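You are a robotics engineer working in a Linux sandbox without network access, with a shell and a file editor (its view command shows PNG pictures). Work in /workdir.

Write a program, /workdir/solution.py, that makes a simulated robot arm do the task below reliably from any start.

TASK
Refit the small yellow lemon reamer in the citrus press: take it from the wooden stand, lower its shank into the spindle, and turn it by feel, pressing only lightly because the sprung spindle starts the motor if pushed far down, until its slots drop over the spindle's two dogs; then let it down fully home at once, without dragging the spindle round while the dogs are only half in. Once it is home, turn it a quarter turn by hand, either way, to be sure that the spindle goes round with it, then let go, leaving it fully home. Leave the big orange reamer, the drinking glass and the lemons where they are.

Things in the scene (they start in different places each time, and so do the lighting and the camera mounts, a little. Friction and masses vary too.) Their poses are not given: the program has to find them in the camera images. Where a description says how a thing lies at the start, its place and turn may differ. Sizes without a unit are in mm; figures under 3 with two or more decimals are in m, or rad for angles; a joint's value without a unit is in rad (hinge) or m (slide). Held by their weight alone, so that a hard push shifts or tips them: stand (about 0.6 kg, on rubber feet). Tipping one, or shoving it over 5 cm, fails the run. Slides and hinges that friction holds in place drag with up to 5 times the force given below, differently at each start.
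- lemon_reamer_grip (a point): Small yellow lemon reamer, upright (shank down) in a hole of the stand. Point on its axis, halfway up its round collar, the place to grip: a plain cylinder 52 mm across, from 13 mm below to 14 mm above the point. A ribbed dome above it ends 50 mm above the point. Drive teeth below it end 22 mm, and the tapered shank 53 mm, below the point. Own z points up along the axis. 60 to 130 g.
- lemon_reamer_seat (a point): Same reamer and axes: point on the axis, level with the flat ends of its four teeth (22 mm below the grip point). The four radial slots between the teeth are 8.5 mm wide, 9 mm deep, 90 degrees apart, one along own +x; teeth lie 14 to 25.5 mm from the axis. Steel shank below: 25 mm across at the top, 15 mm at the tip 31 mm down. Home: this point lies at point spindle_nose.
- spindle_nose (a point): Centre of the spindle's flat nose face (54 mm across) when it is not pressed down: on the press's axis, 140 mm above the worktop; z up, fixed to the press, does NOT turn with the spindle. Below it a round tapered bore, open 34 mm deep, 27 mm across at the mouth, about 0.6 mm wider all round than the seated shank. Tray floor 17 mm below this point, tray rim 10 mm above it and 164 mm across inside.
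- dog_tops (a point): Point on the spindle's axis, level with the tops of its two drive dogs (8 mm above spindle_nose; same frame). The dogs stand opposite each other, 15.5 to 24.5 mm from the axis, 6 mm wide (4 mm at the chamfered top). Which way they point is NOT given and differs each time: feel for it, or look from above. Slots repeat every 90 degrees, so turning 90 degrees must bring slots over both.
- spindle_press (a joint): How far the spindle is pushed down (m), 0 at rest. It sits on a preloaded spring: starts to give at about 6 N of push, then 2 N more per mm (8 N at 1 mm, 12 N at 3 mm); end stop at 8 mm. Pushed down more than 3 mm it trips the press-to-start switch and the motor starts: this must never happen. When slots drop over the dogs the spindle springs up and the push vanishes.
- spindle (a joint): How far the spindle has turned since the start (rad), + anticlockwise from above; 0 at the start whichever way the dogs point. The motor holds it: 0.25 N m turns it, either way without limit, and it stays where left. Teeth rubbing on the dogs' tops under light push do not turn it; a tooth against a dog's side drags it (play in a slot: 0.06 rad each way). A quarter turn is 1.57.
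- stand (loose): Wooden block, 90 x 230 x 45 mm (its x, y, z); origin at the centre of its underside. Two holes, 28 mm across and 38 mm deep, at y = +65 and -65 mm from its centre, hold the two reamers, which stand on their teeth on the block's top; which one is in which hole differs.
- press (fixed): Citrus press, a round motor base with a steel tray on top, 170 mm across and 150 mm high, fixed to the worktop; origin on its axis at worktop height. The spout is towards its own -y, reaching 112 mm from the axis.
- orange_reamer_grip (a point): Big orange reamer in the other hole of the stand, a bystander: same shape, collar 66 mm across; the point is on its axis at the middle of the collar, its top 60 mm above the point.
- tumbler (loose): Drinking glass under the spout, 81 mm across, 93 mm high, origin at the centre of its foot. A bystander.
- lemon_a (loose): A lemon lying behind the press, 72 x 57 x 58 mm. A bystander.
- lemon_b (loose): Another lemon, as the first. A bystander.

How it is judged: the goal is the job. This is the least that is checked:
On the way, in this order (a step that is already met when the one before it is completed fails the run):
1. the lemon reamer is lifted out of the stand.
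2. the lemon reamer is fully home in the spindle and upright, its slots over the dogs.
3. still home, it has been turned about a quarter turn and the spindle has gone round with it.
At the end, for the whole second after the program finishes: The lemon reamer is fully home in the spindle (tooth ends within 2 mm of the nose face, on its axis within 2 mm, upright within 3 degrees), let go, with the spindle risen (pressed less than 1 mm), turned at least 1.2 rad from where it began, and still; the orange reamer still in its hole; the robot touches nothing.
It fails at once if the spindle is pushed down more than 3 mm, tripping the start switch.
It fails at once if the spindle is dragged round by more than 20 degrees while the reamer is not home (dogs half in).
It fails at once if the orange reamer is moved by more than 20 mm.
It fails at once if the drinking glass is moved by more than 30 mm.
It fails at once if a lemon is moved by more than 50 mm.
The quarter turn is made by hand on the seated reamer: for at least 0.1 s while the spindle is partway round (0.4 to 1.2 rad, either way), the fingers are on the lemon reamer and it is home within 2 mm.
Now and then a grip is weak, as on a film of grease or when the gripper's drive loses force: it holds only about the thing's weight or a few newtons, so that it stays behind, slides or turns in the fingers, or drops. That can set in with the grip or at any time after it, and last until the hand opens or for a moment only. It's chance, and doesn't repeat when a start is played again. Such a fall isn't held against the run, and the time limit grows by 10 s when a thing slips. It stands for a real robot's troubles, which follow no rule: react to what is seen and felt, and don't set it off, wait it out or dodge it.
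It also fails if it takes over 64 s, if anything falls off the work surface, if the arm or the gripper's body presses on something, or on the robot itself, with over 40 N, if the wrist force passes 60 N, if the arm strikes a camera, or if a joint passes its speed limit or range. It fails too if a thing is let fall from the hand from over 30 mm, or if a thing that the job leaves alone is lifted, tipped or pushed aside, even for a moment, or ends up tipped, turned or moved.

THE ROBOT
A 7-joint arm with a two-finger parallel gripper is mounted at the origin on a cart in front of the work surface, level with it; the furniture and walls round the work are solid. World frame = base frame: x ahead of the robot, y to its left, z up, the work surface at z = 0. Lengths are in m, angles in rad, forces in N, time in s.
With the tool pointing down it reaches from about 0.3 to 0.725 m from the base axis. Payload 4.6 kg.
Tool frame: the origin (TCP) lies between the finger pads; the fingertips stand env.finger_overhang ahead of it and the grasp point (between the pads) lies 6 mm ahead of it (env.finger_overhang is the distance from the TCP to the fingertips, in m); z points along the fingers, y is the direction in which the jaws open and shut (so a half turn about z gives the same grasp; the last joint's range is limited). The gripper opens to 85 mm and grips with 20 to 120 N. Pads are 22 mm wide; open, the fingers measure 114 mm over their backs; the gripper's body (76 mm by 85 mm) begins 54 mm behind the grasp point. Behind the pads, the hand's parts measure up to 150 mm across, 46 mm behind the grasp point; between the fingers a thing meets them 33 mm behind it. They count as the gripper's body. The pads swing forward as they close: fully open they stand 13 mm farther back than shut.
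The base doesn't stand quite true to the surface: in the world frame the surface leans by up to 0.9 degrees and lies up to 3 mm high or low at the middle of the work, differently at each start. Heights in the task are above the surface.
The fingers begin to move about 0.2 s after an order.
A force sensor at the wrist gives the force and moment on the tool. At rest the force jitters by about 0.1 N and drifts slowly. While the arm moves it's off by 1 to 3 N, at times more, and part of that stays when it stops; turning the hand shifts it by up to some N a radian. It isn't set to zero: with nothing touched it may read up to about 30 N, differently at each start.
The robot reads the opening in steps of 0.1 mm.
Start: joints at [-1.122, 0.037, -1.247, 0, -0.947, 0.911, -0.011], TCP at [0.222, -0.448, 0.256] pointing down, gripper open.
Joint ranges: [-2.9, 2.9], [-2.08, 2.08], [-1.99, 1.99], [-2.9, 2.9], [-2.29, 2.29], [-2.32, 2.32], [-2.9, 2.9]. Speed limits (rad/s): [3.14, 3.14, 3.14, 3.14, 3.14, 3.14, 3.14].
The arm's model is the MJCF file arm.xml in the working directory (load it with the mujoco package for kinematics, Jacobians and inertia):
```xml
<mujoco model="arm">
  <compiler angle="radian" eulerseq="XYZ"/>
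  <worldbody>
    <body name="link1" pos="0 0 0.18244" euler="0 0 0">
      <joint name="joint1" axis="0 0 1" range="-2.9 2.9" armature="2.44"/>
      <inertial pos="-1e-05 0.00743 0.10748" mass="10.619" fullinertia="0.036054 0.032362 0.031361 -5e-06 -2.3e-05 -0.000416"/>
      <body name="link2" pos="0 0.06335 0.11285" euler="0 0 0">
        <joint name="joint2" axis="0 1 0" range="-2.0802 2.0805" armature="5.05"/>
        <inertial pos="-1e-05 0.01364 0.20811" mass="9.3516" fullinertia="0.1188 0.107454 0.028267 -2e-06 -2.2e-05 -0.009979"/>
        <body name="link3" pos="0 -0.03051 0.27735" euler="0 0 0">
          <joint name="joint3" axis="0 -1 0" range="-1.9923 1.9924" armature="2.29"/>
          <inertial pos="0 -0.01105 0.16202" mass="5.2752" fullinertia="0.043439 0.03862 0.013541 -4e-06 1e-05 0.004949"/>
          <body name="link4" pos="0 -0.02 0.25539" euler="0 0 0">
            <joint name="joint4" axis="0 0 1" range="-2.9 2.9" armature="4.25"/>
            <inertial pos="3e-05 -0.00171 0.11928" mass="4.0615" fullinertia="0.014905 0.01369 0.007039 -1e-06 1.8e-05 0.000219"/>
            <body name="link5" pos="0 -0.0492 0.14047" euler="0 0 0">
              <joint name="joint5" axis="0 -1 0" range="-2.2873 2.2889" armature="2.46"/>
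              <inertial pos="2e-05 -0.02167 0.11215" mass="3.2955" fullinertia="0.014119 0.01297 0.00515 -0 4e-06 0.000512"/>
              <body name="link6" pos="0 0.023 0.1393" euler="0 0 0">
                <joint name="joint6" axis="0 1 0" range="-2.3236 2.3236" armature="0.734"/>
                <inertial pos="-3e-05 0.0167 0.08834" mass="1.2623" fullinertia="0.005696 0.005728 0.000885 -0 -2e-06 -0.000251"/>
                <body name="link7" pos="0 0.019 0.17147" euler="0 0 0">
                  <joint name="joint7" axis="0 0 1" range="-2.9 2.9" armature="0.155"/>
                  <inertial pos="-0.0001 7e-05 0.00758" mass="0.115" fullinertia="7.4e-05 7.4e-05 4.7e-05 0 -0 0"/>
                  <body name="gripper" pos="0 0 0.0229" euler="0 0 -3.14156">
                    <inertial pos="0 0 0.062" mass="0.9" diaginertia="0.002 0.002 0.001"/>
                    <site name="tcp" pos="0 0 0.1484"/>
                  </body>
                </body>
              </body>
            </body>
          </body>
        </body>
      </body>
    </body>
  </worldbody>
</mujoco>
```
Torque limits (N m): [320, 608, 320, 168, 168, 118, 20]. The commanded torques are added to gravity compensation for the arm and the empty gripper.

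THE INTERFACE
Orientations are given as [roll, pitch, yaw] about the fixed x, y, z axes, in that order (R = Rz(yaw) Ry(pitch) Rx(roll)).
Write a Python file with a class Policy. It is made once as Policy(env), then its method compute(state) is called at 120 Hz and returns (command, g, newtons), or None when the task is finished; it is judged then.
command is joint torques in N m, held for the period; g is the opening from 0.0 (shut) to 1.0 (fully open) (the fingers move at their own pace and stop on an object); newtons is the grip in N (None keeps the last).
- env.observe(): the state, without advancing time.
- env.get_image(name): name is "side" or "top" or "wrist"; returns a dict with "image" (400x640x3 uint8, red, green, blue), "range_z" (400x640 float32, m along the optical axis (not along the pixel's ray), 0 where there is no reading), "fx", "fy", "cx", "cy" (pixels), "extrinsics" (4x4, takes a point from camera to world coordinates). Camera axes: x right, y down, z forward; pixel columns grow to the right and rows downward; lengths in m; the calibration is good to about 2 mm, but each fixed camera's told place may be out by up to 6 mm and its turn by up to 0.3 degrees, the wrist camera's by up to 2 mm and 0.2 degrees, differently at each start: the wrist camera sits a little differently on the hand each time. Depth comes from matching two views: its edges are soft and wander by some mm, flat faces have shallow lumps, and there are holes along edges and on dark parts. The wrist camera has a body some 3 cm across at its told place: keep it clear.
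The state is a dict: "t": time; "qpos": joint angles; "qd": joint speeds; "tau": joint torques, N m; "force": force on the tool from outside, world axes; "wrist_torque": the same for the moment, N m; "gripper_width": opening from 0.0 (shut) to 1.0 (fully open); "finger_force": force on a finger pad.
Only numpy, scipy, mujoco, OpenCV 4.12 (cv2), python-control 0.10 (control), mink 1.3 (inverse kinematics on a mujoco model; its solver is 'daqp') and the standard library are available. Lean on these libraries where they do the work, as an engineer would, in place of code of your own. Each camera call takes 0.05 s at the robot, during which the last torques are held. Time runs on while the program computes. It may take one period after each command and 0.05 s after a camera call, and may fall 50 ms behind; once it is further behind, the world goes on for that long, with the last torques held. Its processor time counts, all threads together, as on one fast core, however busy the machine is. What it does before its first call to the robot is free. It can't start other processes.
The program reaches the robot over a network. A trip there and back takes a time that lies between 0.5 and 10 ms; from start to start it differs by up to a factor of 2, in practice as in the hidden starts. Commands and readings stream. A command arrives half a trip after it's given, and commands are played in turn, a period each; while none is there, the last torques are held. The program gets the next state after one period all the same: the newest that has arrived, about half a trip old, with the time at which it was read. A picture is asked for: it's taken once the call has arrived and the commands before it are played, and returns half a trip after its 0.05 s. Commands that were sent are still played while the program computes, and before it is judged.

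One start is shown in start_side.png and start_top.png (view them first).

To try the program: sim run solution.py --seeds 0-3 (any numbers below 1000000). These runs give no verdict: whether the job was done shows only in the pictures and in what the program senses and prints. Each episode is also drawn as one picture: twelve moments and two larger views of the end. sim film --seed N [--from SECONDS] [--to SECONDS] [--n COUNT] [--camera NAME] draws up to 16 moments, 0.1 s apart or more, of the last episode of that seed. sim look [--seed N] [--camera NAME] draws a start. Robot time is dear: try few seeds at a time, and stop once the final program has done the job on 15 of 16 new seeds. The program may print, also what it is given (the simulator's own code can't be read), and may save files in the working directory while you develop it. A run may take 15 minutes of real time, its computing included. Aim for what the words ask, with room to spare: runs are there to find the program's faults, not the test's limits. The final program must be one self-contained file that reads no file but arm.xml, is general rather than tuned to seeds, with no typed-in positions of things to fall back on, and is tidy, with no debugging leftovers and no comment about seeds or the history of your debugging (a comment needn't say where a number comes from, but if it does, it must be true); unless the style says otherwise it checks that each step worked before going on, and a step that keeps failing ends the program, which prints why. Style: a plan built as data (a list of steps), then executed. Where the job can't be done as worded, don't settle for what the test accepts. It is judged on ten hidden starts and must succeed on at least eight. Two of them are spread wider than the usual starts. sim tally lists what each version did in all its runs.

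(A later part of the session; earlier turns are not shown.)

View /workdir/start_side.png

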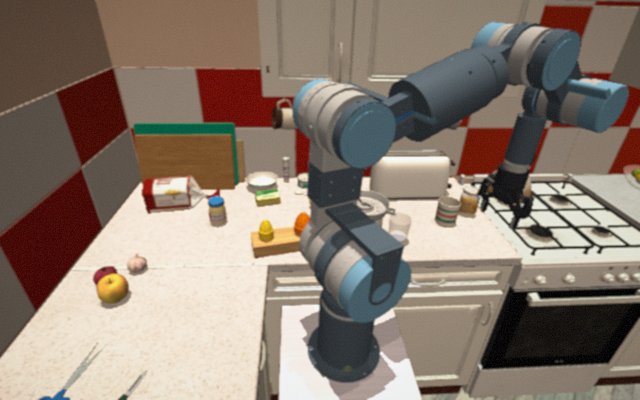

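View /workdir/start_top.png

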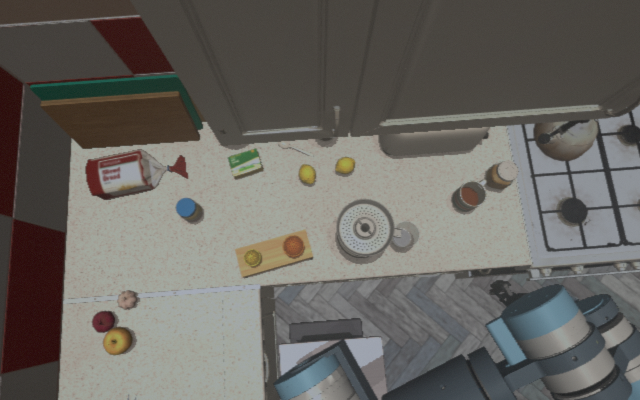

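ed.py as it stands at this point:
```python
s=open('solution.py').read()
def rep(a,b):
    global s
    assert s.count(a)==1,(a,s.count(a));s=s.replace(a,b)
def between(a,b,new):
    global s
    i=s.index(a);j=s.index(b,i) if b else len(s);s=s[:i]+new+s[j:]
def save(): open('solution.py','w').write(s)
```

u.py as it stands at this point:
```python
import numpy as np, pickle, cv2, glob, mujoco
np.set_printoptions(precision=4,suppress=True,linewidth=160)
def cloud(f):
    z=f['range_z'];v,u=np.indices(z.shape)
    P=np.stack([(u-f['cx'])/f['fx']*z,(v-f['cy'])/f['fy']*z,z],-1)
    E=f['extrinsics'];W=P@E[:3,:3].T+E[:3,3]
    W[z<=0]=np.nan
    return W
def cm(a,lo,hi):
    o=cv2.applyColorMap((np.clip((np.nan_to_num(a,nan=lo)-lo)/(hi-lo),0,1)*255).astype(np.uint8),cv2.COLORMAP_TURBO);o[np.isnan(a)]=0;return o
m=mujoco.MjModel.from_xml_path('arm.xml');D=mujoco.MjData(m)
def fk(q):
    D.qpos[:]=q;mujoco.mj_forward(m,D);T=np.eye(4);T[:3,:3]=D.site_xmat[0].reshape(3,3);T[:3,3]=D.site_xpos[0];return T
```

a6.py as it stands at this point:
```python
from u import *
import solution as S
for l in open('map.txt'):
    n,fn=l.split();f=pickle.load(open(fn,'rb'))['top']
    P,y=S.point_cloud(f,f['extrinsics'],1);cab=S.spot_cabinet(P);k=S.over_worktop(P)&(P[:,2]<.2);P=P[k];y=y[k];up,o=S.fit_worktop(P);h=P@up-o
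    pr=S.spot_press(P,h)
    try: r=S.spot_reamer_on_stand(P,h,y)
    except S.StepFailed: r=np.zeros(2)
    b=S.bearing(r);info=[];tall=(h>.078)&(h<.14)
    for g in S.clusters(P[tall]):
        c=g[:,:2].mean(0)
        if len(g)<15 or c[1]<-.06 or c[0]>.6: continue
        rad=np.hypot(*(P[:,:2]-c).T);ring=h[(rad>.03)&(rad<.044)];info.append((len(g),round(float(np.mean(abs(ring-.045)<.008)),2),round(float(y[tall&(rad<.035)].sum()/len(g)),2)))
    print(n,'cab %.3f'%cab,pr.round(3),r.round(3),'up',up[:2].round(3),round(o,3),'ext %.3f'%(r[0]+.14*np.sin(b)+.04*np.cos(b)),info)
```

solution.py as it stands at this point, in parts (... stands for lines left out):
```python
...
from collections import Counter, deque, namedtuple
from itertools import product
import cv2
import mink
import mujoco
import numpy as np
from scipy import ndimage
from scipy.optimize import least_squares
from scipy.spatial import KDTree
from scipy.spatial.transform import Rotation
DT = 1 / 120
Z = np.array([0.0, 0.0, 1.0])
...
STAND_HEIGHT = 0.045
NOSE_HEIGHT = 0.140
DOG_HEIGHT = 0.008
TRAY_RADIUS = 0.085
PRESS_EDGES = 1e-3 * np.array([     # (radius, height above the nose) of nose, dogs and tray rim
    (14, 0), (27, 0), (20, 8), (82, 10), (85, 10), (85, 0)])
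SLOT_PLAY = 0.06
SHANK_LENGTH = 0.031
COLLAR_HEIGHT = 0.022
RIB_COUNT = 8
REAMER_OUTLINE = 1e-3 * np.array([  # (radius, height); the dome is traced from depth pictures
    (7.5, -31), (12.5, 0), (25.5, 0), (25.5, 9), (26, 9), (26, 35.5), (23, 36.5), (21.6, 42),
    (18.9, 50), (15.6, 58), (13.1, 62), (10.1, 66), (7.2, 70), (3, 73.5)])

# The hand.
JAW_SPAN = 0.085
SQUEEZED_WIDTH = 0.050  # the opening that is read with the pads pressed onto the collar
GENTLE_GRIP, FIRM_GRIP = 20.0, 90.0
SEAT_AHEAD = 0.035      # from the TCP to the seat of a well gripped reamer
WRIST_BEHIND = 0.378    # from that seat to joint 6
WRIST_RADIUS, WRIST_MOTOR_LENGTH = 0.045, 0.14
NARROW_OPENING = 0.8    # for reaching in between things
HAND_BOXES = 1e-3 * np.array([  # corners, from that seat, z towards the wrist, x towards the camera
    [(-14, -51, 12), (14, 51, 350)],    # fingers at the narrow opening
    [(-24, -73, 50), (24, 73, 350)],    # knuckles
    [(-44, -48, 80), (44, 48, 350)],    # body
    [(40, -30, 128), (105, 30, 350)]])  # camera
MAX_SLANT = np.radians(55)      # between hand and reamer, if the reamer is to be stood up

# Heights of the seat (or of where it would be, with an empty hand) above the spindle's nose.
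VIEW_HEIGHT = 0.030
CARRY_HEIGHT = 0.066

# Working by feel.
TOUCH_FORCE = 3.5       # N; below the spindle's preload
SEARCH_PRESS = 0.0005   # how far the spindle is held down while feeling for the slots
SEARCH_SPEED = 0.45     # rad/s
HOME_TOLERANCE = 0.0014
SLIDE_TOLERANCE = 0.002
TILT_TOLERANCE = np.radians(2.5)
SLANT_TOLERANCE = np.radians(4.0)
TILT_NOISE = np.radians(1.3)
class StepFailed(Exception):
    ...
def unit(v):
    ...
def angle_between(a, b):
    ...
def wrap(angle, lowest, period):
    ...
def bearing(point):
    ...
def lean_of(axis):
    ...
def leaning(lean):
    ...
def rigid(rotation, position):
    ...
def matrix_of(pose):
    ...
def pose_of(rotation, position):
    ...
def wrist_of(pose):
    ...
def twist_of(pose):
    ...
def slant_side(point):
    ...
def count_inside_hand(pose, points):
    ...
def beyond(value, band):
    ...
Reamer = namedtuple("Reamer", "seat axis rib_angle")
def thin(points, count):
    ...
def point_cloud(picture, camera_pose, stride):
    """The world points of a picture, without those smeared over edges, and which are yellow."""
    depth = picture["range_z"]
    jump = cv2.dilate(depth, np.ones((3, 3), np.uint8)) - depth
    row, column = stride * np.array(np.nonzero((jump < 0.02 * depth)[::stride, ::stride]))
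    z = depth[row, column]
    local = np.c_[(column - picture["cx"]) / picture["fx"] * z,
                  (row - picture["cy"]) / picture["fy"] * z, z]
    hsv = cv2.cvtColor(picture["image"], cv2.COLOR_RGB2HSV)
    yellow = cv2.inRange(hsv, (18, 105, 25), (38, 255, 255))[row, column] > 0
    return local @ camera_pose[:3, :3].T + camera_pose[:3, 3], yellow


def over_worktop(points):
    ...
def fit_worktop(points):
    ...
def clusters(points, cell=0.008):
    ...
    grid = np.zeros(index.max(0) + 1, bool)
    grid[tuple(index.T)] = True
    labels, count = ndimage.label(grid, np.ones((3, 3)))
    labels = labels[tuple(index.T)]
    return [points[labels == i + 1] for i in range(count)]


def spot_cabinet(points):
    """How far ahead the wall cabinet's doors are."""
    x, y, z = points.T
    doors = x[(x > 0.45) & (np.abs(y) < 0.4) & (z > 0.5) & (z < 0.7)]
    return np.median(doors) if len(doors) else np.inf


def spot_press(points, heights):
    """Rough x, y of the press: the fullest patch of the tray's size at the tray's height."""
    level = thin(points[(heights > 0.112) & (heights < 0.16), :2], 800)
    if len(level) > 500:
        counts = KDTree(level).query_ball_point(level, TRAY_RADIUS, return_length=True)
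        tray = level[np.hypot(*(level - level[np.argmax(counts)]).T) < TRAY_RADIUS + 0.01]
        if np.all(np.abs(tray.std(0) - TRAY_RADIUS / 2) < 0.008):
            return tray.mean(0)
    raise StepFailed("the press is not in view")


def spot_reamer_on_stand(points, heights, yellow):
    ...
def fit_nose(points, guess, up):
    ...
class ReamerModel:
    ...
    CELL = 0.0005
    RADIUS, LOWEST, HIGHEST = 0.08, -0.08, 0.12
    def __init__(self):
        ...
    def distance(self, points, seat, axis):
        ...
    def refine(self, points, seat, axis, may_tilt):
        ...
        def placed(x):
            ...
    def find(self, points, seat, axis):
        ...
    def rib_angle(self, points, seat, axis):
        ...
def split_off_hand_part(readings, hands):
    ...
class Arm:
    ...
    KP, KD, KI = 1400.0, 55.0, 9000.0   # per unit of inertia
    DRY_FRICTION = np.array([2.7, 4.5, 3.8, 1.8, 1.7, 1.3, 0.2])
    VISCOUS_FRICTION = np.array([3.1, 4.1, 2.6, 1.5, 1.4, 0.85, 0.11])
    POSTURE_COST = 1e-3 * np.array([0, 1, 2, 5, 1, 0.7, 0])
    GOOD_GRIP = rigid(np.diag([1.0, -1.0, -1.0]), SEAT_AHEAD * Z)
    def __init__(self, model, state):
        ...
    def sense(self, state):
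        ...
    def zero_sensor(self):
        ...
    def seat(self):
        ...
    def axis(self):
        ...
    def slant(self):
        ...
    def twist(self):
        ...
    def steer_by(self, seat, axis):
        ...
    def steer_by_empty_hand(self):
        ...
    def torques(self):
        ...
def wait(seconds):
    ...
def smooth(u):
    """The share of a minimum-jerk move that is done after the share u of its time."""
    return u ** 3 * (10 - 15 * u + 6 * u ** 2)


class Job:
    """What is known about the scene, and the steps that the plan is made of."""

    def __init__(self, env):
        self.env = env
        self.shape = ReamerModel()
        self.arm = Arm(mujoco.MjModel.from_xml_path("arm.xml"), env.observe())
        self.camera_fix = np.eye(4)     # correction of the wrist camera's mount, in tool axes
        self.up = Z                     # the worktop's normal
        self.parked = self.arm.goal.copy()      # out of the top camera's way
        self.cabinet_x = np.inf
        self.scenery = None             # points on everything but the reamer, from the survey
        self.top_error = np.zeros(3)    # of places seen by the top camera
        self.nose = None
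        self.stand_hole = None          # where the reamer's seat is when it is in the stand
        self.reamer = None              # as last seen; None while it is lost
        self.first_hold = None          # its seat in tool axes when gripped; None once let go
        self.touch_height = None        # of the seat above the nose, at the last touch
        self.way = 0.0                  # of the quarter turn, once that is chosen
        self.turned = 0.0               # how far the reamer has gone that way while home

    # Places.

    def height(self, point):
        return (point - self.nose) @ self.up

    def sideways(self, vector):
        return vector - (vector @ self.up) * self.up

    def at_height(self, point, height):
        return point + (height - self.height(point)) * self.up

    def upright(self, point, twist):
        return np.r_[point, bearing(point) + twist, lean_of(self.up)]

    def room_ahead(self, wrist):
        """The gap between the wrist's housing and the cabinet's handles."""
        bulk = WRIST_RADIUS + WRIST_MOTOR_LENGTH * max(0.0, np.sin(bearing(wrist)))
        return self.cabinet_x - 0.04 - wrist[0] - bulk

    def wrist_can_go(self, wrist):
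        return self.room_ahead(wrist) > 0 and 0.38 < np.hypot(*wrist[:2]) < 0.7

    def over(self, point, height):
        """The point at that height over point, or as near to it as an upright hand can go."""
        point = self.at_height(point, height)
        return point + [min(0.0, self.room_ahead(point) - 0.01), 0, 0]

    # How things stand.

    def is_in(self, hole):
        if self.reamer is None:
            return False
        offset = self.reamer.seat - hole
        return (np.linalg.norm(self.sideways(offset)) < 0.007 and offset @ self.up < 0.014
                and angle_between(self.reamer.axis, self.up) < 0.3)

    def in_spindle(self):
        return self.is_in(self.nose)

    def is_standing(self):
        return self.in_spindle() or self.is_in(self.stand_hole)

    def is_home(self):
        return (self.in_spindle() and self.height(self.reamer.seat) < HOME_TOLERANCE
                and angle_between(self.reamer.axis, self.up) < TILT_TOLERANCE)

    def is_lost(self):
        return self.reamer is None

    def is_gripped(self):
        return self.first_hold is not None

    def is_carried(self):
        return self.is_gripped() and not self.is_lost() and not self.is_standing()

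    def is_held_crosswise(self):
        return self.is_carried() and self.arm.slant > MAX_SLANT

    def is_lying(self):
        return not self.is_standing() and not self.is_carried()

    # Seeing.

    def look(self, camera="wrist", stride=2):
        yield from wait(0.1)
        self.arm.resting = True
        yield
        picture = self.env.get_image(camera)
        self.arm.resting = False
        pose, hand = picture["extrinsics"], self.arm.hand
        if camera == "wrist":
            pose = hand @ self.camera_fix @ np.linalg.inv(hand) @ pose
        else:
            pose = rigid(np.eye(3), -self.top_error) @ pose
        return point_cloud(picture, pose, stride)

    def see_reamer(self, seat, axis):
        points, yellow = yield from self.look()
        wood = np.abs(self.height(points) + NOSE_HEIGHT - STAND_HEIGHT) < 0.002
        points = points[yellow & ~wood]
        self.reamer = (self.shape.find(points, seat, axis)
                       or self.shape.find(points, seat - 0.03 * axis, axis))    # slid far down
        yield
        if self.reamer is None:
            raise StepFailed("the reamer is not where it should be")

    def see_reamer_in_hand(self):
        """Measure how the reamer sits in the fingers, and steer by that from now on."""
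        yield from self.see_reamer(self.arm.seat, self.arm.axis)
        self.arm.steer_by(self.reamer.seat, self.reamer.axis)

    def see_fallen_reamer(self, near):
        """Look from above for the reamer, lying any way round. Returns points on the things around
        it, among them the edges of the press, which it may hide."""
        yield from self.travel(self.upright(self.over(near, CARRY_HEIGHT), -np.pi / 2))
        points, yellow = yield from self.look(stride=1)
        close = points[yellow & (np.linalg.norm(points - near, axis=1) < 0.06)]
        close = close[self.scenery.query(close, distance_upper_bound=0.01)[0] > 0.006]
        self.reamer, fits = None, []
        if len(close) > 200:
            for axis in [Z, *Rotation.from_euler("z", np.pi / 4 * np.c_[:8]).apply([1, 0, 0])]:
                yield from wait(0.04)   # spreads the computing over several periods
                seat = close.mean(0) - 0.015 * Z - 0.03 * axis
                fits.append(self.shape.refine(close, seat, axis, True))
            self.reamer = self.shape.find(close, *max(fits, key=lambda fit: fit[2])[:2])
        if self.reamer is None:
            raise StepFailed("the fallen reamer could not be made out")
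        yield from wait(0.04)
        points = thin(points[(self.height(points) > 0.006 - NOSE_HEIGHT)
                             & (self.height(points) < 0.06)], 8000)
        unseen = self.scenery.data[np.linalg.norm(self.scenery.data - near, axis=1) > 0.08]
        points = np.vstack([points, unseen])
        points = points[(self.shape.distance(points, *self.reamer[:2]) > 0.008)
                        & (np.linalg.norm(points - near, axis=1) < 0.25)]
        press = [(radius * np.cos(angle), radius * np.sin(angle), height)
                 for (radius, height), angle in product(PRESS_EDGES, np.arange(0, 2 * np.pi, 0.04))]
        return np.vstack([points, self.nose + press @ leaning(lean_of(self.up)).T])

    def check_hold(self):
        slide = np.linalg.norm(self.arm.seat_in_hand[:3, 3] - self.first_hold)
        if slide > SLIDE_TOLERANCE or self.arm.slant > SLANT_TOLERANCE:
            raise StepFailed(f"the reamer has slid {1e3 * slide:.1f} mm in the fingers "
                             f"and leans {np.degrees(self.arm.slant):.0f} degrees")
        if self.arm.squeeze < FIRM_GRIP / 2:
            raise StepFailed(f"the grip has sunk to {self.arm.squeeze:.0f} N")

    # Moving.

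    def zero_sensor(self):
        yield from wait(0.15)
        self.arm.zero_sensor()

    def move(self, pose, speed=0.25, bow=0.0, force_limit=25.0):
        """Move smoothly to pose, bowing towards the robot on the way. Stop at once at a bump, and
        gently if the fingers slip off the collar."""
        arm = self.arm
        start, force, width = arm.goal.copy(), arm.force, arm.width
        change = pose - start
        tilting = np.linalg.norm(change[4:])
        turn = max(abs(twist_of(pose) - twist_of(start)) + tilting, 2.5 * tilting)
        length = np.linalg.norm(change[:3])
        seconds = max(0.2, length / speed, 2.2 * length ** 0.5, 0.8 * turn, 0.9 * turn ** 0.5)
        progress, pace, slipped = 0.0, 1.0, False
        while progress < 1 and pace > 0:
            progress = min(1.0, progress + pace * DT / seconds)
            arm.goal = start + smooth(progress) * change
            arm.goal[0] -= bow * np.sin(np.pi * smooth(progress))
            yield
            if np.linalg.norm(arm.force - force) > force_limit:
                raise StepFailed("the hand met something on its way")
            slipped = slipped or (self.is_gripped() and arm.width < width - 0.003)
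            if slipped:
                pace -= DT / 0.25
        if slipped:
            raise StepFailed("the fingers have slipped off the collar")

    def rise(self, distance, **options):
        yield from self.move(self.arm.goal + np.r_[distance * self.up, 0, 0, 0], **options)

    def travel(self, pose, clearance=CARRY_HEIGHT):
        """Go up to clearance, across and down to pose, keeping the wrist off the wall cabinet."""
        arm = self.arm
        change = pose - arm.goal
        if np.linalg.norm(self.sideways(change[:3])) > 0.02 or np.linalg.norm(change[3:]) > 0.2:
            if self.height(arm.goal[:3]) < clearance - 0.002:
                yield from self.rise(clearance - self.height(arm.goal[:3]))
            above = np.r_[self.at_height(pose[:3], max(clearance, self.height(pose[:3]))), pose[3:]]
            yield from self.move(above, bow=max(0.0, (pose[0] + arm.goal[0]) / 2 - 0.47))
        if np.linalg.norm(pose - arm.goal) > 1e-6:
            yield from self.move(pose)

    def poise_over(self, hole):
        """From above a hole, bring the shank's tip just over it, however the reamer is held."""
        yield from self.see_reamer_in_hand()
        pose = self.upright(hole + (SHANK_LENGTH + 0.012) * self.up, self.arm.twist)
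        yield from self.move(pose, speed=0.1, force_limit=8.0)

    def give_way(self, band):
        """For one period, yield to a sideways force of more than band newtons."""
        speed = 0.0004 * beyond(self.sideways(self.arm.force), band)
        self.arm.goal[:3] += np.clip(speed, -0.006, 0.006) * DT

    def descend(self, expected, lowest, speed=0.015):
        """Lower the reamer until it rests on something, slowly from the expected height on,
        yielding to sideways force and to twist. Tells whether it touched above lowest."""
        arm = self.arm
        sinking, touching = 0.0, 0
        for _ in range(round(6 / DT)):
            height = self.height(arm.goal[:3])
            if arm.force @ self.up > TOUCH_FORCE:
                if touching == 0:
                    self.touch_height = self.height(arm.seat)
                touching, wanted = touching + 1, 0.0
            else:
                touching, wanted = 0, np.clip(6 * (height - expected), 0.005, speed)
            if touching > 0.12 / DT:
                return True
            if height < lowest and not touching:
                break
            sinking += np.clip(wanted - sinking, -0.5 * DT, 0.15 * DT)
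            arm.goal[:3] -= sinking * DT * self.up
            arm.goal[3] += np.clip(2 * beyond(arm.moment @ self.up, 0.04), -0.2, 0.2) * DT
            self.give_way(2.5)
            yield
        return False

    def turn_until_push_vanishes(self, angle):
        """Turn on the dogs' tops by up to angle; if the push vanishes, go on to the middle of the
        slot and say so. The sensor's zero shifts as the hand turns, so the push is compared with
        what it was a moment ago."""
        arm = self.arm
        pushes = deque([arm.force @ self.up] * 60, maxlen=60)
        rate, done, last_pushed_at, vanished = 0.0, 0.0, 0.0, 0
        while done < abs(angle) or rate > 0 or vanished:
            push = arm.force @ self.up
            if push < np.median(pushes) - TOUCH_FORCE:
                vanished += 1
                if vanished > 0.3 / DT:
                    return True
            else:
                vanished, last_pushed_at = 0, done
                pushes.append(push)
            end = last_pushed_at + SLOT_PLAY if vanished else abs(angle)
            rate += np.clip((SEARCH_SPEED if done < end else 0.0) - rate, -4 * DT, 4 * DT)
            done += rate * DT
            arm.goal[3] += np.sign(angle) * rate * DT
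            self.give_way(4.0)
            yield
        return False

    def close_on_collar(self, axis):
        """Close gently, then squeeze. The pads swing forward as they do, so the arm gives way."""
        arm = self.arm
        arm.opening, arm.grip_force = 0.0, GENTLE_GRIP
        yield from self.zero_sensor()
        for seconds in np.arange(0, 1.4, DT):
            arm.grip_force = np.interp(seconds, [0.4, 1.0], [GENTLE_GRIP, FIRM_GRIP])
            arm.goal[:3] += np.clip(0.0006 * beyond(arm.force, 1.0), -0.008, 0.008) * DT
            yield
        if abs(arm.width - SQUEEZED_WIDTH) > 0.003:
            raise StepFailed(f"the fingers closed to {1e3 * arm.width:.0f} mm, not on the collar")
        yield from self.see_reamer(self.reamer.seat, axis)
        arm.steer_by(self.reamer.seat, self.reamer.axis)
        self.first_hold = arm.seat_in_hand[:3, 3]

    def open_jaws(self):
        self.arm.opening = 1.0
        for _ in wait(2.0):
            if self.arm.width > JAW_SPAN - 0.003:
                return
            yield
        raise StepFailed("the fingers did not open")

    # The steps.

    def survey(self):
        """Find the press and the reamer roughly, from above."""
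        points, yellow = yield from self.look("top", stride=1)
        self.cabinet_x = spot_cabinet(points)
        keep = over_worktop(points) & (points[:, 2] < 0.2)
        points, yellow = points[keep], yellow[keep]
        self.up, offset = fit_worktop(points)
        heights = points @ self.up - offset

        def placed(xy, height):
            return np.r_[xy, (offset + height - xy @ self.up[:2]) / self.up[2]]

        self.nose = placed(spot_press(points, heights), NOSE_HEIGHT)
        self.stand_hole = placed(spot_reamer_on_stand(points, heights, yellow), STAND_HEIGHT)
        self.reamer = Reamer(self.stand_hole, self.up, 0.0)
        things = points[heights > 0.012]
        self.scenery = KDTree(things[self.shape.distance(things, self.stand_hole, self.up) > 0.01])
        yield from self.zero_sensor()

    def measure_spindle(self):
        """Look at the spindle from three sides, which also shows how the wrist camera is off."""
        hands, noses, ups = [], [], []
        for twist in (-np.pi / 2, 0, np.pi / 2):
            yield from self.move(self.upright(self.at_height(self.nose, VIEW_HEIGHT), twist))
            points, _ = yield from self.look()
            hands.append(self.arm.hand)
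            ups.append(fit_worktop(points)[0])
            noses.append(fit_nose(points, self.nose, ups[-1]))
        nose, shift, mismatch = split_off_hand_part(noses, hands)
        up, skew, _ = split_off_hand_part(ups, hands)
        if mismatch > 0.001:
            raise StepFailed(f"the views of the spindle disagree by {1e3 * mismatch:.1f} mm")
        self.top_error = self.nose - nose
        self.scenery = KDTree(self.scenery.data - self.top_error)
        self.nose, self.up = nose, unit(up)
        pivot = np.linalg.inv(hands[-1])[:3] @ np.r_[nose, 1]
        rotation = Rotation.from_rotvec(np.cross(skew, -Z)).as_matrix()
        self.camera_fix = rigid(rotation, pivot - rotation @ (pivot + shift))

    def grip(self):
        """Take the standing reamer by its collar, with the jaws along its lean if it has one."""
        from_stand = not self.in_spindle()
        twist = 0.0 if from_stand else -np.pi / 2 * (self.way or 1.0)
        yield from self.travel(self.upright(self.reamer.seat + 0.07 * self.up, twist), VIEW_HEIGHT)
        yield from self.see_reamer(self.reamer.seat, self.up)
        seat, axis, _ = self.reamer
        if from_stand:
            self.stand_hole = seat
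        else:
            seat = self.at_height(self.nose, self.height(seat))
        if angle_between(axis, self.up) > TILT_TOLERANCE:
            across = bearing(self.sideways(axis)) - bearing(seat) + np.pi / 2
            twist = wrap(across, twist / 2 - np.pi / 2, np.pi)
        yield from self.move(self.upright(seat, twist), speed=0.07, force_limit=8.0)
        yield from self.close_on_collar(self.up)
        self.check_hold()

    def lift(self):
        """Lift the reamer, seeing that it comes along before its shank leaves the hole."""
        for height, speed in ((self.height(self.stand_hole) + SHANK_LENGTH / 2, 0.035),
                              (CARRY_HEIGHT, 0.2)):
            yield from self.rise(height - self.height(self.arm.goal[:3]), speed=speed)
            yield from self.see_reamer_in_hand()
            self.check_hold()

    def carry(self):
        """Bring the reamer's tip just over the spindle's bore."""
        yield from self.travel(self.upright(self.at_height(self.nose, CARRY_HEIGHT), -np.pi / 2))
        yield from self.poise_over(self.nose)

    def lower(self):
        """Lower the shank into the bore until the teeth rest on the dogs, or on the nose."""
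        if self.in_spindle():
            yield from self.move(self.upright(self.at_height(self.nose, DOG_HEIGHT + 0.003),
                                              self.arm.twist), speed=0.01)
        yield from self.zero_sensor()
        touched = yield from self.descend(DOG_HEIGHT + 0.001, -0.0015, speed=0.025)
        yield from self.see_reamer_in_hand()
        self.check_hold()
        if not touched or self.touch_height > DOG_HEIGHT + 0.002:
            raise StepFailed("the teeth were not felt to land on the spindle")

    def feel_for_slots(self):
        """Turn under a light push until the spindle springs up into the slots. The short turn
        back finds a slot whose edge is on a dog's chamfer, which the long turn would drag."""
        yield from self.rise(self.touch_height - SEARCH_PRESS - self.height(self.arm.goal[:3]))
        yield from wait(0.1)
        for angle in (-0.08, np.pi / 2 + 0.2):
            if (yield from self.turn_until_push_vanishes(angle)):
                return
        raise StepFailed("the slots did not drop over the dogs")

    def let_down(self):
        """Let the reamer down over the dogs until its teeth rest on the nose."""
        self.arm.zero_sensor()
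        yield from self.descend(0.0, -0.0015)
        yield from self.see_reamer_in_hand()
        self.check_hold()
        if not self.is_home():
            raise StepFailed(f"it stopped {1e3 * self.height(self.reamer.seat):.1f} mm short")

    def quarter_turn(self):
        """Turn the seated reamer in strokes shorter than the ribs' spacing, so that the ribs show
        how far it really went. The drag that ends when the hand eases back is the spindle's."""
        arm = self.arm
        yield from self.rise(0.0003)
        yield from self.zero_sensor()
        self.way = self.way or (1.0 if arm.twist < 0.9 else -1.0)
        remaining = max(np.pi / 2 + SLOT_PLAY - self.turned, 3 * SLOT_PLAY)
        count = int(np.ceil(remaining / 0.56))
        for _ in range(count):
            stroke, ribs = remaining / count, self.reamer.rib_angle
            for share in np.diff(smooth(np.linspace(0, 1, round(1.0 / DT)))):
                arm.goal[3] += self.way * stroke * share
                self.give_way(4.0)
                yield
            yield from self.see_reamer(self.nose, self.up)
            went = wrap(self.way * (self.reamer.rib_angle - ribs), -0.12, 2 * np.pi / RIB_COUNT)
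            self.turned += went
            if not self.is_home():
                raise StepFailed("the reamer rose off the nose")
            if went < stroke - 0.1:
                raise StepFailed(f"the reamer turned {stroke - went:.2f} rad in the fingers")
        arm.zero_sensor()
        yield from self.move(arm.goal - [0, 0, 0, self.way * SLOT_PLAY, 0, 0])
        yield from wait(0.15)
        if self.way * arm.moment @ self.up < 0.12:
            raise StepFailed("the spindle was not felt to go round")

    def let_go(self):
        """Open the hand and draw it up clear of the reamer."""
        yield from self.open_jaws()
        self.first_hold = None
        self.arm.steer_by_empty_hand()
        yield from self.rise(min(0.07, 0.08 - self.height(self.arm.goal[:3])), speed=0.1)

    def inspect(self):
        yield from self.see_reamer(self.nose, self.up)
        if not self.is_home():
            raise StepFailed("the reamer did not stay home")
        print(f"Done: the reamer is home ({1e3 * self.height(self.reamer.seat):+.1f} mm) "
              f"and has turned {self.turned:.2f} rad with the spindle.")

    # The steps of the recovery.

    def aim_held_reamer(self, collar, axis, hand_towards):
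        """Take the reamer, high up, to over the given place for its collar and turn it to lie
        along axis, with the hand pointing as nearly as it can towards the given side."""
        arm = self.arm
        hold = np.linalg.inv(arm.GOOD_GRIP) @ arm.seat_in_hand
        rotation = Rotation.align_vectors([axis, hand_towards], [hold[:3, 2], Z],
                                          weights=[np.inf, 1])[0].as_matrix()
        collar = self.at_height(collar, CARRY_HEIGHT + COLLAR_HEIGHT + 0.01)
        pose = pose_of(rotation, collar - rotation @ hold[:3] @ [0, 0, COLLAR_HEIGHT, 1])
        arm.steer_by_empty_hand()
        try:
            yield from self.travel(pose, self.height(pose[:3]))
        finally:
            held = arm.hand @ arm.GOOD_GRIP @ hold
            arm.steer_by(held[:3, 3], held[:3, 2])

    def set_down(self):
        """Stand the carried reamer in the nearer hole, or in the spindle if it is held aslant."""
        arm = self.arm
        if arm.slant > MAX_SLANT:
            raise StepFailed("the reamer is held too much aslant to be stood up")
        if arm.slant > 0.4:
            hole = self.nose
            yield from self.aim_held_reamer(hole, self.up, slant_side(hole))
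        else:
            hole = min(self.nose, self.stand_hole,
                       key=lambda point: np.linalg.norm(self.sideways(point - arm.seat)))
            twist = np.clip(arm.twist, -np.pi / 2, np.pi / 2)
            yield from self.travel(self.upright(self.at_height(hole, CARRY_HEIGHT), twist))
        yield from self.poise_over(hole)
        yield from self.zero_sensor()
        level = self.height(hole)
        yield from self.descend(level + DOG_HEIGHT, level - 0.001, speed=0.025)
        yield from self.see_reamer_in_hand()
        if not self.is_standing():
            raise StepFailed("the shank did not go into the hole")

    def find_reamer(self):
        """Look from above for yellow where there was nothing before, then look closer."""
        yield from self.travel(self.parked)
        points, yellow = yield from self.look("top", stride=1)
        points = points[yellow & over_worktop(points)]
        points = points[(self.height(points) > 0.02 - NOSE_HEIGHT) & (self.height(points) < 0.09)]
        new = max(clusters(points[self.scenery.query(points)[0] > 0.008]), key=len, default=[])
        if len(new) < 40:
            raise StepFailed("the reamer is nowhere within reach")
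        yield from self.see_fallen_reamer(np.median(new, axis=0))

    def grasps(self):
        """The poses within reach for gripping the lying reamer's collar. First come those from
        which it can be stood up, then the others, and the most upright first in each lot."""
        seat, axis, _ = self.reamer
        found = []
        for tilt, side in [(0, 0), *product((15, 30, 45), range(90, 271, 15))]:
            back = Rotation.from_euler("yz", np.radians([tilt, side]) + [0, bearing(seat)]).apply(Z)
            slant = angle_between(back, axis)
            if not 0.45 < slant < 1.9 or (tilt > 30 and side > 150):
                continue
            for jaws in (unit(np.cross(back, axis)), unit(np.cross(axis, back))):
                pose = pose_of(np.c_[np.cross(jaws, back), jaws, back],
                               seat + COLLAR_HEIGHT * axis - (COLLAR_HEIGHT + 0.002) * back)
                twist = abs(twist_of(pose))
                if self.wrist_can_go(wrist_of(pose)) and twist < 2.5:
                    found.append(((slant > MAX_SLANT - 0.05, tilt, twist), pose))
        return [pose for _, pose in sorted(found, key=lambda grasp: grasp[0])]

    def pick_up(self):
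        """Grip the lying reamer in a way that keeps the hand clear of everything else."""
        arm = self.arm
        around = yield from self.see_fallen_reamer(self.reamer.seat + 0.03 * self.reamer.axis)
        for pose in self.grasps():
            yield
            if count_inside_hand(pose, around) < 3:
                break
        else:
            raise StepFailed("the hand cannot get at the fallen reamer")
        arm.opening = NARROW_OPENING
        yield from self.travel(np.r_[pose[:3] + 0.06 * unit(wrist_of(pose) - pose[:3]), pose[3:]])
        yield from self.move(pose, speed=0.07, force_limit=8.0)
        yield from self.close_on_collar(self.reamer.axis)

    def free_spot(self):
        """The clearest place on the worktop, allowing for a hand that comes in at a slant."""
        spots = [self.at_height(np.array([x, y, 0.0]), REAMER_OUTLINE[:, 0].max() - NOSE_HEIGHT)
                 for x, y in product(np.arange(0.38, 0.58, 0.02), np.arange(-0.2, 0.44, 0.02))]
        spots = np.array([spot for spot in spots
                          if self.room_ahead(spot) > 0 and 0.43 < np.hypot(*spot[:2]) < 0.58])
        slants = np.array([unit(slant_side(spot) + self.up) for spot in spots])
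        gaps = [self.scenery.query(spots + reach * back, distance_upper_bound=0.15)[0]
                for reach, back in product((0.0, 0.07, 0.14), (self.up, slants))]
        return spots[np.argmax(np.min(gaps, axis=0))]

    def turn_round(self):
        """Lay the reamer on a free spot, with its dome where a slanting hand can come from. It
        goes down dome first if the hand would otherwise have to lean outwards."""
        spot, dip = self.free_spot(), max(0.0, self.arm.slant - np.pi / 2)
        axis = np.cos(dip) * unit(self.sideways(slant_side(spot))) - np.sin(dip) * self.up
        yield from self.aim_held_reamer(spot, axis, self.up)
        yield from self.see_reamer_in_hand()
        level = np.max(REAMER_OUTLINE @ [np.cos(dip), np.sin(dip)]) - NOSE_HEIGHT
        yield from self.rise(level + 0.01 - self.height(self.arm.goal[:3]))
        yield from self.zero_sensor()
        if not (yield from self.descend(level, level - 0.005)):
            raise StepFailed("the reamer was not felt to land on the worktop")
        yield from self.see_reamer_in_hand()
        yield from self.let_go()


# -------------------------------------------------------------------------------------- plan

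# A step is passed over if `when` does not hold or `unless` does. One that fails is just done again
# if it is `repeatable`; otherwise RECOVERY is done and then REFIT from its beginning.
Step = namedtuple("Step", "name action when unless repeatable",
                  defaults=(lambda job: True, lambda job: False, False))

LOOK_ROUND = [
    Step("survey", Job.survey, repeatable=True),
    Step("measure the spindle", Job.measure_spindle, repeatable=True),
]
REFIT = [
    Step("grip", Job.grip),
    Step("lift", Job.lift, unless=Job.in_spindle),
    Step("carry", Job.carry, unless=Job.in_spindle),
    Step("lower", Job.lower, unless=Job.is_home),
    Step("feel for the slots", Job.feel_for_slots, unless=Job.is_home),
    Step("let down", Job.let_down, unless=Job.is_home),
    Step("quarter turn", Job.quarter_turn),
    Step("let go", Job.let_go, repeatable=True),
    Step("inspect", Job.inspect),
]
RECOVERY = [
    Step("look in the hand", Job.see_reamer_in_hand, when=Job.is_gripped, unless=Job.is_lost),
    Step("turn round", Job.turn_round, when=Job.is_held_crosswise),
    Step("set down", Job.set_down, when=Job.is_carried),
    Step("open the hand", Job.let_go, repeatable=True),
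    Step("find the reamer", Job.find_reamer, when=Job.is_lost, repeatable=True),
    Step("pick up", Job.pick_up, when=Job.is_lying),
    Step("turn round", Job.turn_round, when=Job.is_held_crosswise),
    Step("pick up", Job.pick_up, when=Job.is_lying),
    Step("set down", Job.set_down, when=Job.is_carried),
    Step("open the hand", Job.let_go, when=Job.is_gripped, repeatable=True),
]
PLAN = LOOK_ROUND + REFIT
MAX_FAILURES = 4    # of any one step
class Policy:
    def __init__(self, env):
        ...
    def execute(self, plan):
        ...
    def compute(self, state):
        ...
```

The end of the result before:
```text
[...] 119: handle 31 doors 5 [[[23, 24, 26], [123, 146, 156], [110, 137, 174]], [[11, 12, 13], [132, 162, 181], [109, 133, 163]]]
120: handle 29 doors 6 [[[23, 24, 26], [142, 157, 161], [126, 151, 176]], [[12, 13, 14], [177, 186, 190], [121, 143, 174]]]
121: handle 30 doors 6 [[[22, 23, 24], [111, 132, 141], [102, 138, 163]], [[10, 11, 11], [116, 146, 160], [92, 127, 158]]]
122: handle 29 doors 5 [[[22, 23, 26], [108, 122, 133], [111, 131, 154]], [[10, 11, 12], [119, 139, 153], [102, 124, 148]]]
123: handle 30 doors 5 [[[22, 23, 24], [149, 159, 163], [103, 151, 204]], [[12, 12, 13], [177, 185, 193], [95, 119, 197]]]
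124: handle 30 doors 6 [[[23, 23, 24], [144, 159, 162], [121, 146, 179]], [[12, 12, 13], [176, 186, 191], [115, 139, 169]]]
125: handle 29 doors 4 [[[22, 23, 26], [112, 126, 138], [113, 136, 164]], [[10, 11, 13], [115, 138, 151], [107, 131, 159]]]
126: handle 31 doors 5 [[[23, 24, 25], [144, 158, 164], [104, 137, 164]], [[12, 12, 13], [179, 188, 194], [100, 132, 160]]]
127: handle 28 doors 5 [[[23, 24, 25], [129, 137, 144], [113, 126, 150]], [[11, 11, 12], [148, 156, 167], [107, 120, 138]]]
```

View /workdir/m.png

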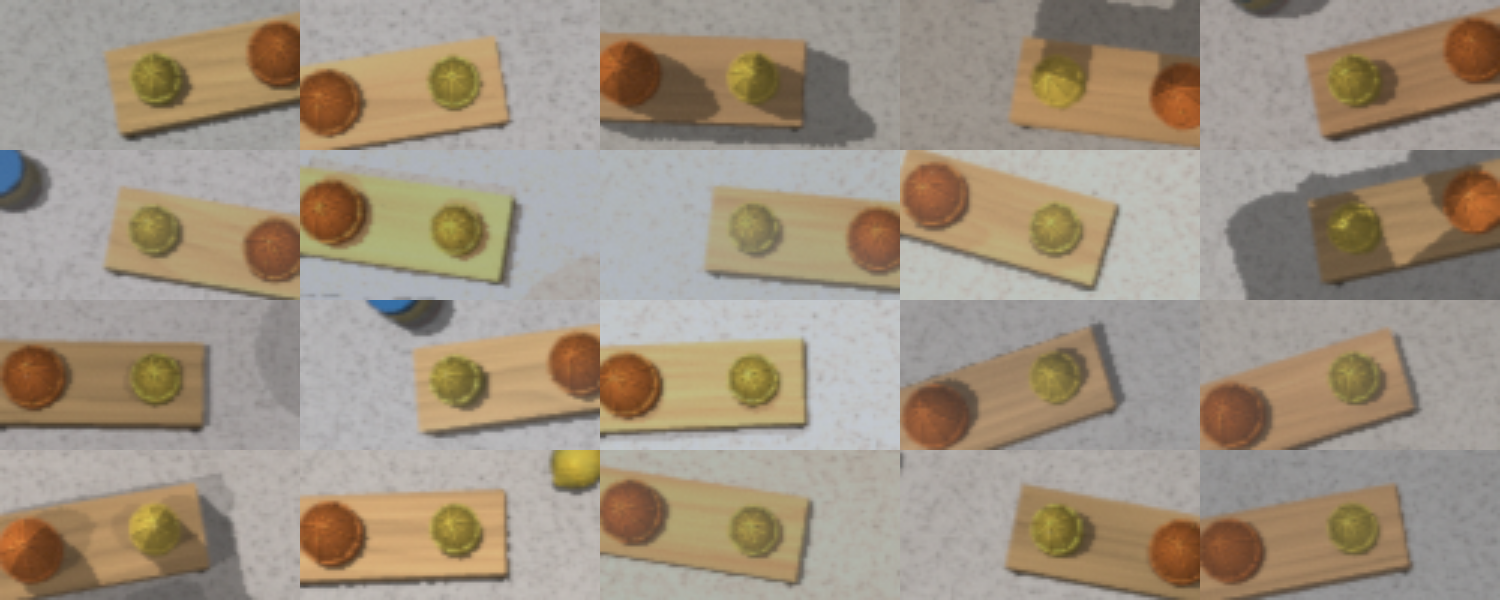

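```bash
cd /workdir; cp solution.py v2.py; python - <<'E'
from ed import *
rep("(18, 105, 25), (38, 255, 255)","(18, 55, 35), (38, 255, 255)")
rep("WRIST_RADIUS, WRIST_MOTOR_LENGTH = 0.045, 0.14\n","WRIST_RADIUS = 0.046    # of that joint's housing\nWRIST_SPAN = np.linspace(-0.152, 0.02, 12)  # of the housing, to the left of the hand's axis\nCABINET_GAP = 0.02      # to be kept by the housing where the hand is free to lean\n")
between("def spot_cabinet","def spot_press",'''def spot_cabinet(points):
    """The front of the wall cabinet, handles and all, as an (x, y) for every centimetre."""
    x, y, z = points.T
    doors = (x > 0.45) & (np.abs(y) < 0.5) & (z > 0.5) & (z < 0.7)
    if not doors.any():
        raise StepFailed("the wall cabinet is not in view")
    front = np.full(101, np.median(x[doors]))
    np.minimum.at(front, np.round(100 * y[doors]).astype(int) + 50, x[doors])
    return np.c_[ndimage.minimum_filter1d(front, 5), np.linspace(-0.5, 0.5, 101)]


''')
rep("        self.cabinet_x = np.inf\n","        self.cabinet = None\n        self.grip_slant = 0.0           # of hand to reamer, for a press close to the cabinet\n")
rep("self.cabinet_x = spot_cabinet","self.cabinet = spot_cabinet")
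between("    def room_ahead","    # How things stand.",'''    def room_ahead(self, wrist):
        """The gap between the wrist's housing and the wall cabinet."""
        out = unit(wrist[:2])
        edge = wrist[:2] + np.outer(WRIST_SPAN, [-out[1], out[0]])
        edge = np.vstack([edge + WRIST_RADIUS * out, edge + [WRIST_RADIUS, 0]])
        return np.min(np.interp(edge[:, 1], self.cabinet[:, 1], self.cabinet[:, 0]) - edge[:, 0])

    def wrist_can_go(self, wrist):
        return self.room_ahead(wrist) > CABINET_GAP and 0.38 < np.hypot(*wrist[:2]) < 0.7

    def nearly_upright(self, point, twist):
        """Upright, or leaning towards the robot as far as keeps the wrist off the cabinet."""
        pose = self.upright(point, twist)
        wrist = np.linalg.inv(self.arm.seat_in_hand) @ [0, 0, SEAT_AHEAD - WRIST_BEHIND, 1]
        for _ in range(3):
            lack = CABINET_GAP - self.room_ahead(matrix_of(pose) @ wrist)
            pose[5] -= max(0.0, lack) / WRIST_BEHIND
        return pose

    def wound_back(self):
        """The twist from which to turn on the spindle. A slanting hand must keep its wrist on
        the robot's side, so it turns from one side of straight ahead to the other."""
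        way = self.way or 1.0
        return -way * SLANTED_SWING - bearing(self.nose) if self.grip_slant else -way * np.pi / 2

''')
rep("MAX_SLANT = ","SLANTED_SWING = 0.85    # rad each way that a hand which slants away from the cabinet may turn\nMAX_SLANT = ")
rep('''    def is_lying(self):''','''    def is_cramped(self):
        """Whether a slanting hand needs a new grip to have room for the quarter turn."""
        return self.grip_slant > 0 and abs(self.arm.twist - self.wound_back()) > 0.1

    def is_lying(self):''')
# seeing
rep('''        wood = np.abs(self.height(points) + NOSE_HEIGHT - STAND_HEIGHT) < 0.002
        points = points[yellow & ~wood]
''','''        points = self.off_the_flats(points[yellow])
''')
rep('''    def see_reamer(self, seat''','''    def off_the_flats(self, points):
        """The points that are not on the worktop or the stand's top, which may look yellow."""
        heights = self.height(points) + NOSE_HEIGHT
        return points[(heights > 0.004) & (np.abs(heights - STAND_HEIGHT) > 0.002)]

    def see_reamer(self, seat''')
rep('''        yield from self.travel(self.upright(self.over(near, CARRY_HEIGHT), -np.pi / 2))
''','''        above = self.at_height(near, CARRY_HEIGHT)
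        above[0] += min(0.0, self.room_ahead(above) - CABINET_GAP)
        yield from self.travel(self.nearly_upright(above, -np.pi / 2))
''')
rep("close = points[yellow & (np.linalg.norm(points - near, axis=1) < 0.06)]","close = self.off_the_flats(points[yellow & (np.linalg.norm(points - near, axis=1) < 0.06)])")
# moving
rep('''        pose = self.upright(hole + (SHANK_LENGTH + 0.012) * self.up, self.arm.twist)
''','''        pose_at = self.upright if hole is self.nose else self.nearly_upright
        pose = pose_at(hole + (SHANK_LENGTH + 0.012) * self.up, self.arm.twist)
''')
rep('''            yield from self.move(self.upright(self.at_height(self.nose, VIEW_HEIGHT), twist))
''','''            yield from self.move(self.nearly_upright(self.at_height(self.nose, VIEW_HEIGHT), twist))
''')
rep('''        self.nose, self.up = nose, unit(up)
''','''        self.cabinet -= self.top_error[:2]
        self.nose, self.up = nose, unit(up)
''')
rep('''    def grip(self):''','''    def choose_grip(self):
        """Grip aslant if an upright hand over the spindle would graze the cabinet."""
        room = self.room_ahead(self.nose + WRIST_BEHIND * self.up)
        if room < CABINET_GAP / 4:
            self.grip_slant = (CABINET_GAP / 2 - room) / (WRIST_BEHIND * np.cos(SLANTED_SWING))
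        if self.grip_slant > 0.25:
            raise StepFailed("the press stands too far under the cabinet")

    def grip(self):''')
between('''        twist = 0.0 if from_stand else''',"    def lower(self):",'''        twist = self.wound_back()
        if from_stand:
            twist = -bearing(self.stand_hole) if self.grip_slant else 0.0
        view = self.nearly_upright(self.reamer.seat + 0.07 * self.up, twist)
        yield from self.travel(view, VIEW_HEIGHT)
        yield from self.see_reamer(self.reamer.seat, self.up)
        seat, axis, _ = self.reamer
        if angle_between(axis, self.up) > TILT_TOLERANCE and not self.grip_slant:
            across = bearing(self.sideways(axis)) - bearing(seat) + np.pi / 2
            twist = wrap(across, twist / 2 - np.pi / 2, np.pi)
        if from_stand:  # the hand can straighten once it is down: the wrist is then below the doors
            self.stand_hole = seat
            yield from self.move(self.nearly_upright(seat, twist), speed=0.07, force_limit=8.0)
        else:
            seat = self.at_height(self.nose, self.height(seat))
        pose = self.upright(seat, twist)
        back = unit(self.up - np.tan(self.grip_slant) * matrix_of(pose)[:3, 0])
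        pose = np.r_[seat + COLLAR_HEIGHT * (self.up - back), pose[3], lean_of(back)]
        yield from self.move(pose, speed=0.07, force_limit=8.0)
        yield from self.close_on_collar(self.up)
        self.check_hold()

    def lift(self):
        """Lift the reamer, seeing that it comes along before its shank leaves the hole."""
        for height, speed in ((self.height(self.stand_hole) + SHANK_LENGTH / 2, 0.035),
                              (CARRY_HEIGHT, 0.2)):
            pose = self.nearly_upright(self.at_height(self.stand_hole, height), self.arm.twist)
            yield from self.move(pose, speed=speed)
            yield from self.see_reamer_in_hand()
            self.check_hold()

    def carry(self):
        """Bring the reamer's tip just over the spindle's bore."""
        above = self.at_height(self.nose, CARRY_HEIGHT)
        yield from self.travel(self.nearly_upright(above, self.wound_back()))
        yield from self.poise_over(self.nose)

''')
rep("or self.arm.slant > SLANT_TOLERANCE:","or abs(self.arm.slant - self.grip_slant) > SLANT_TOLERANCE:")
rep("self.way = self.way or (1.0 if arm.twist < 0.9 else -1.0)","self.way = self.way or (1.0 if arm.twist < 0.9 else -1.0)")
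rep('''        self.arm.steer_by_empty_hand()
        yield from self.rise(min''','''        self.arm.steer_by_empty_hand()
        lack = CABINET_GAP - self.room_ahead(wrist_of(self.arm.goal))
        if lack > 0:
            yield from self.move(self.arm.goal - [0, 0, 0, 0, 0, lack / WRIST_BEHIND])
        yield from self.rise(min''')
rep('''            twist = np.clip(arm.twist, -np.pi / 2, np.pi / 2)
            yield from self.travel(self.upright(self.at_height(hole, CARRY_HEIGHT), twist))''','''            twist = self.wound_back() if hole is self.nose else 0.0
            yield from self.travel(self.nearly_upright(self.at_height(hole, CARRY_HEIGHT), twist))''')
rep('''        spots = np.array([spot for spot in spots
                          if self.room_ahead(spot) > 0 and 0.43 < np.hypot(*spot[:2]) < 0.58])''','''        spots = np.array([spot for spot in spots if 0.43 < np.hypot(*spot[:2]) < 0.58
                          and self.room_ahead(spot) > 2 * CABINET_GAP])''')
rep('''Job.measure_spindle, repeatable=True),
''','''Job.measure_spindle, repeatable=True),
    Step("choose the grip", Job.choose_grip, repeatable=True),
''')
rep('''    Step("quarter turn", Job''','''    Step("open the hand", Job.let_go, when=Job.is_cramped, repeatable=True),
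    Step("grip", Job.grip, unless=Job.is_gripped),
    Step("quarter turn", Job''')
save()
E
awk 'length>100' solution.py
cat > a9.py <<'E'
from u import *
import solution as S
M=S.ReamerModel();R={}
for fn in glob.glob('d/r_*'):
    log,im,ev,nose,up=pickle.load(open(fn,'rb'))
    for f in [f for f in im[4:] if f['step'] in('grip','lower','let down','inspect')][:5]:
        w=[l for l in log if l['t']<=f['t']][-1]['gripper_width'];T=fk(f['q'])@S.Arm.GOOD_GRIP;seat=T[:3,3]-(.07 if w>.9 else 0)*up;ref=None
        I=f['image'].astype(float)
        for name,J in dict(plain=I,glare=I*.6+55,dark=I*.6,warm=I*[1.08,1,.82],cool=I*[.9,1,1.15],green=I*[1,1.05,.8]).items():
            P,y=S.point_cloud(dict(f,image=J.clip(0,255).astype(np.uint8)),f['extrinsics'],2);P=P[y];h=(P-nose)@up+.14;r=M.find(P[(h>.004)&(abs(h-.045)>.002)],seat,up)
            ref=ref or r;R.setdefault(name,[]).append(np.linalg.norm(r.seat-ref.seat)*1e3 if r else 99)
for k,v in R.items(): print(k,len(v),np.sort(v)[-4:])
E
python a9.py; sed -i "s/cab=S.spot_cabinet(P)/cab=np.median(S.spot_cabinet(P)[:,0])/" a6.py; python a6.py | cut -c1-130 | sed -n '6,8p'
cat >> devtail.py <<'E'
_ex=Job.inspect
def _room(s):
    r=[(s.job.room_ahead(w),t) for t,w in s.W if w[2]>.45];print('slant %.3f least room %.1f mm at %.1f s'%(s.job.grip_slant,1e3*min(r)[0],min(r)[1]))
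_c=Policy.compute
def _cc(s,st):
    if not hasattr(s,'W'): s.W=[]
    o=_c(s,st);s.W.append((st['t'],(s.job.arm.hand@[0,0,-.343,1])[:3]))
    if o is None: s.W=s.W[::4];_room(s)
    return o
Policy.compute=_cc
E
cat solution.py devtail.py > dev.py; for s in 113 115; do sim run dev.py --seeds $s; done
```

```text
plain 43 [0. 0. 0. 0.]
glare 43 [0.1702 0.1823 0.1969 0.2014]
dark 43 [0.1428 0.15   0.1638 0.2289]
warm 43 [0.1608 0.1981 0.2005 0.2028]
cool 43 [0.1514 0.1553 0.1898 0.2572]
green 43 [0.176  0.1773 0.1869 0.1979]
113: cab 0.634 [ 0.509 -0.184] [0.53  0.248] up [ 0.002 -0.006] -0.0 ext 0.626 [(295, 0.66, 0.0), (148, 0.83, 1.0), (251, 0.01, 0.
114: cab 0.614 [ 0.478 -0.139] [0.396 0.184] up [-0.006  0.011] -0.004 ext 0.491 [(174, 0.87, 1.0), (294, 0.7, 0.02), (285, 0.01, 
115: cab 0.626 [ 0.532 -0.247] [0.47  0.146] up [0.003 0.008] 0.001 ext 0.550 [(304, 0.63, 0.0), (169, 0.81, 1.0), (305, 0.09, 0.0
seed 113: stopped at 4.89 s: the program stopped with an error, or used up its computing time (4.89 s)
  peaks (forces smoothed over 0.04 s; joint_speed as a share of its limit): {'wrist_N': 0.97, 'joint_speed': 0.74}
  printed:
    Traceback (most recent call last):
      File "/workdir/dev.py", line 1121, in _cc
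        o=_c(s,st);s.W.append((st['t'],(s.job.arm.hand@[0,0,-.343,1])[:3]))
      File "/workdir/dev.py", line 1106, in compute
        t0=time.process_time();o=_P.compute(s,st);a=s.job.arm
                                 ~~~~~~~~~~^^^^^^
      File "/workdir/dev.py", line 1072, in compute
        next(self.run)
        ~~~~^^^^^^^^^^
      File "/workdir/dev.py", line 1058, in execute
        yield from step.action(self.job)
      File "/workdir/dev.py", line 1083, in act
        yield from s.action(job)
    TypeError: 'NoneType' object is not iterable
seed 113 drawn, picture: /workdir/pics/film_77_113.png
1 run
seed 115: stopped at 4.80 s: the program stopped with an error, or used up its computing time (4.8 s)
  peaks (forces smoothed over 0.04 s; joint_speed as a share of its limit): {'wrist_N': 0.99, 'joint_speed': 0.74}
  printed:
    Traceback (most recent call last):
      File "/workdir/dev.py", line 1121, in _cc
        o=_c(s,st);s.W.append((st['t'],(s.job.arm.hand@[0,0,-.343,1])[:3]))
      File "/workdir/dev.py", line 1106, in compute
        t0=time.process_time();o=_P.compute(s,st);a=s.job.arm
                                 ~~~~~~~~~~^^^^^^
      File "/workdir/dev.py", line 1072, in compute
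        next(self.run)
        ~~~~^^^^^^^^^^
      File "/workdir/dev.py", line 1058, in execute
        yield from step.action(self.job)
      File "/workdir/dev.py", line 1083, in act
        yield from s.action(job)
    TypeError: 'NoneType' object is not iterable
seed 115 drawn, picture: /workdir/pics/film_78_115.png
1 run
```

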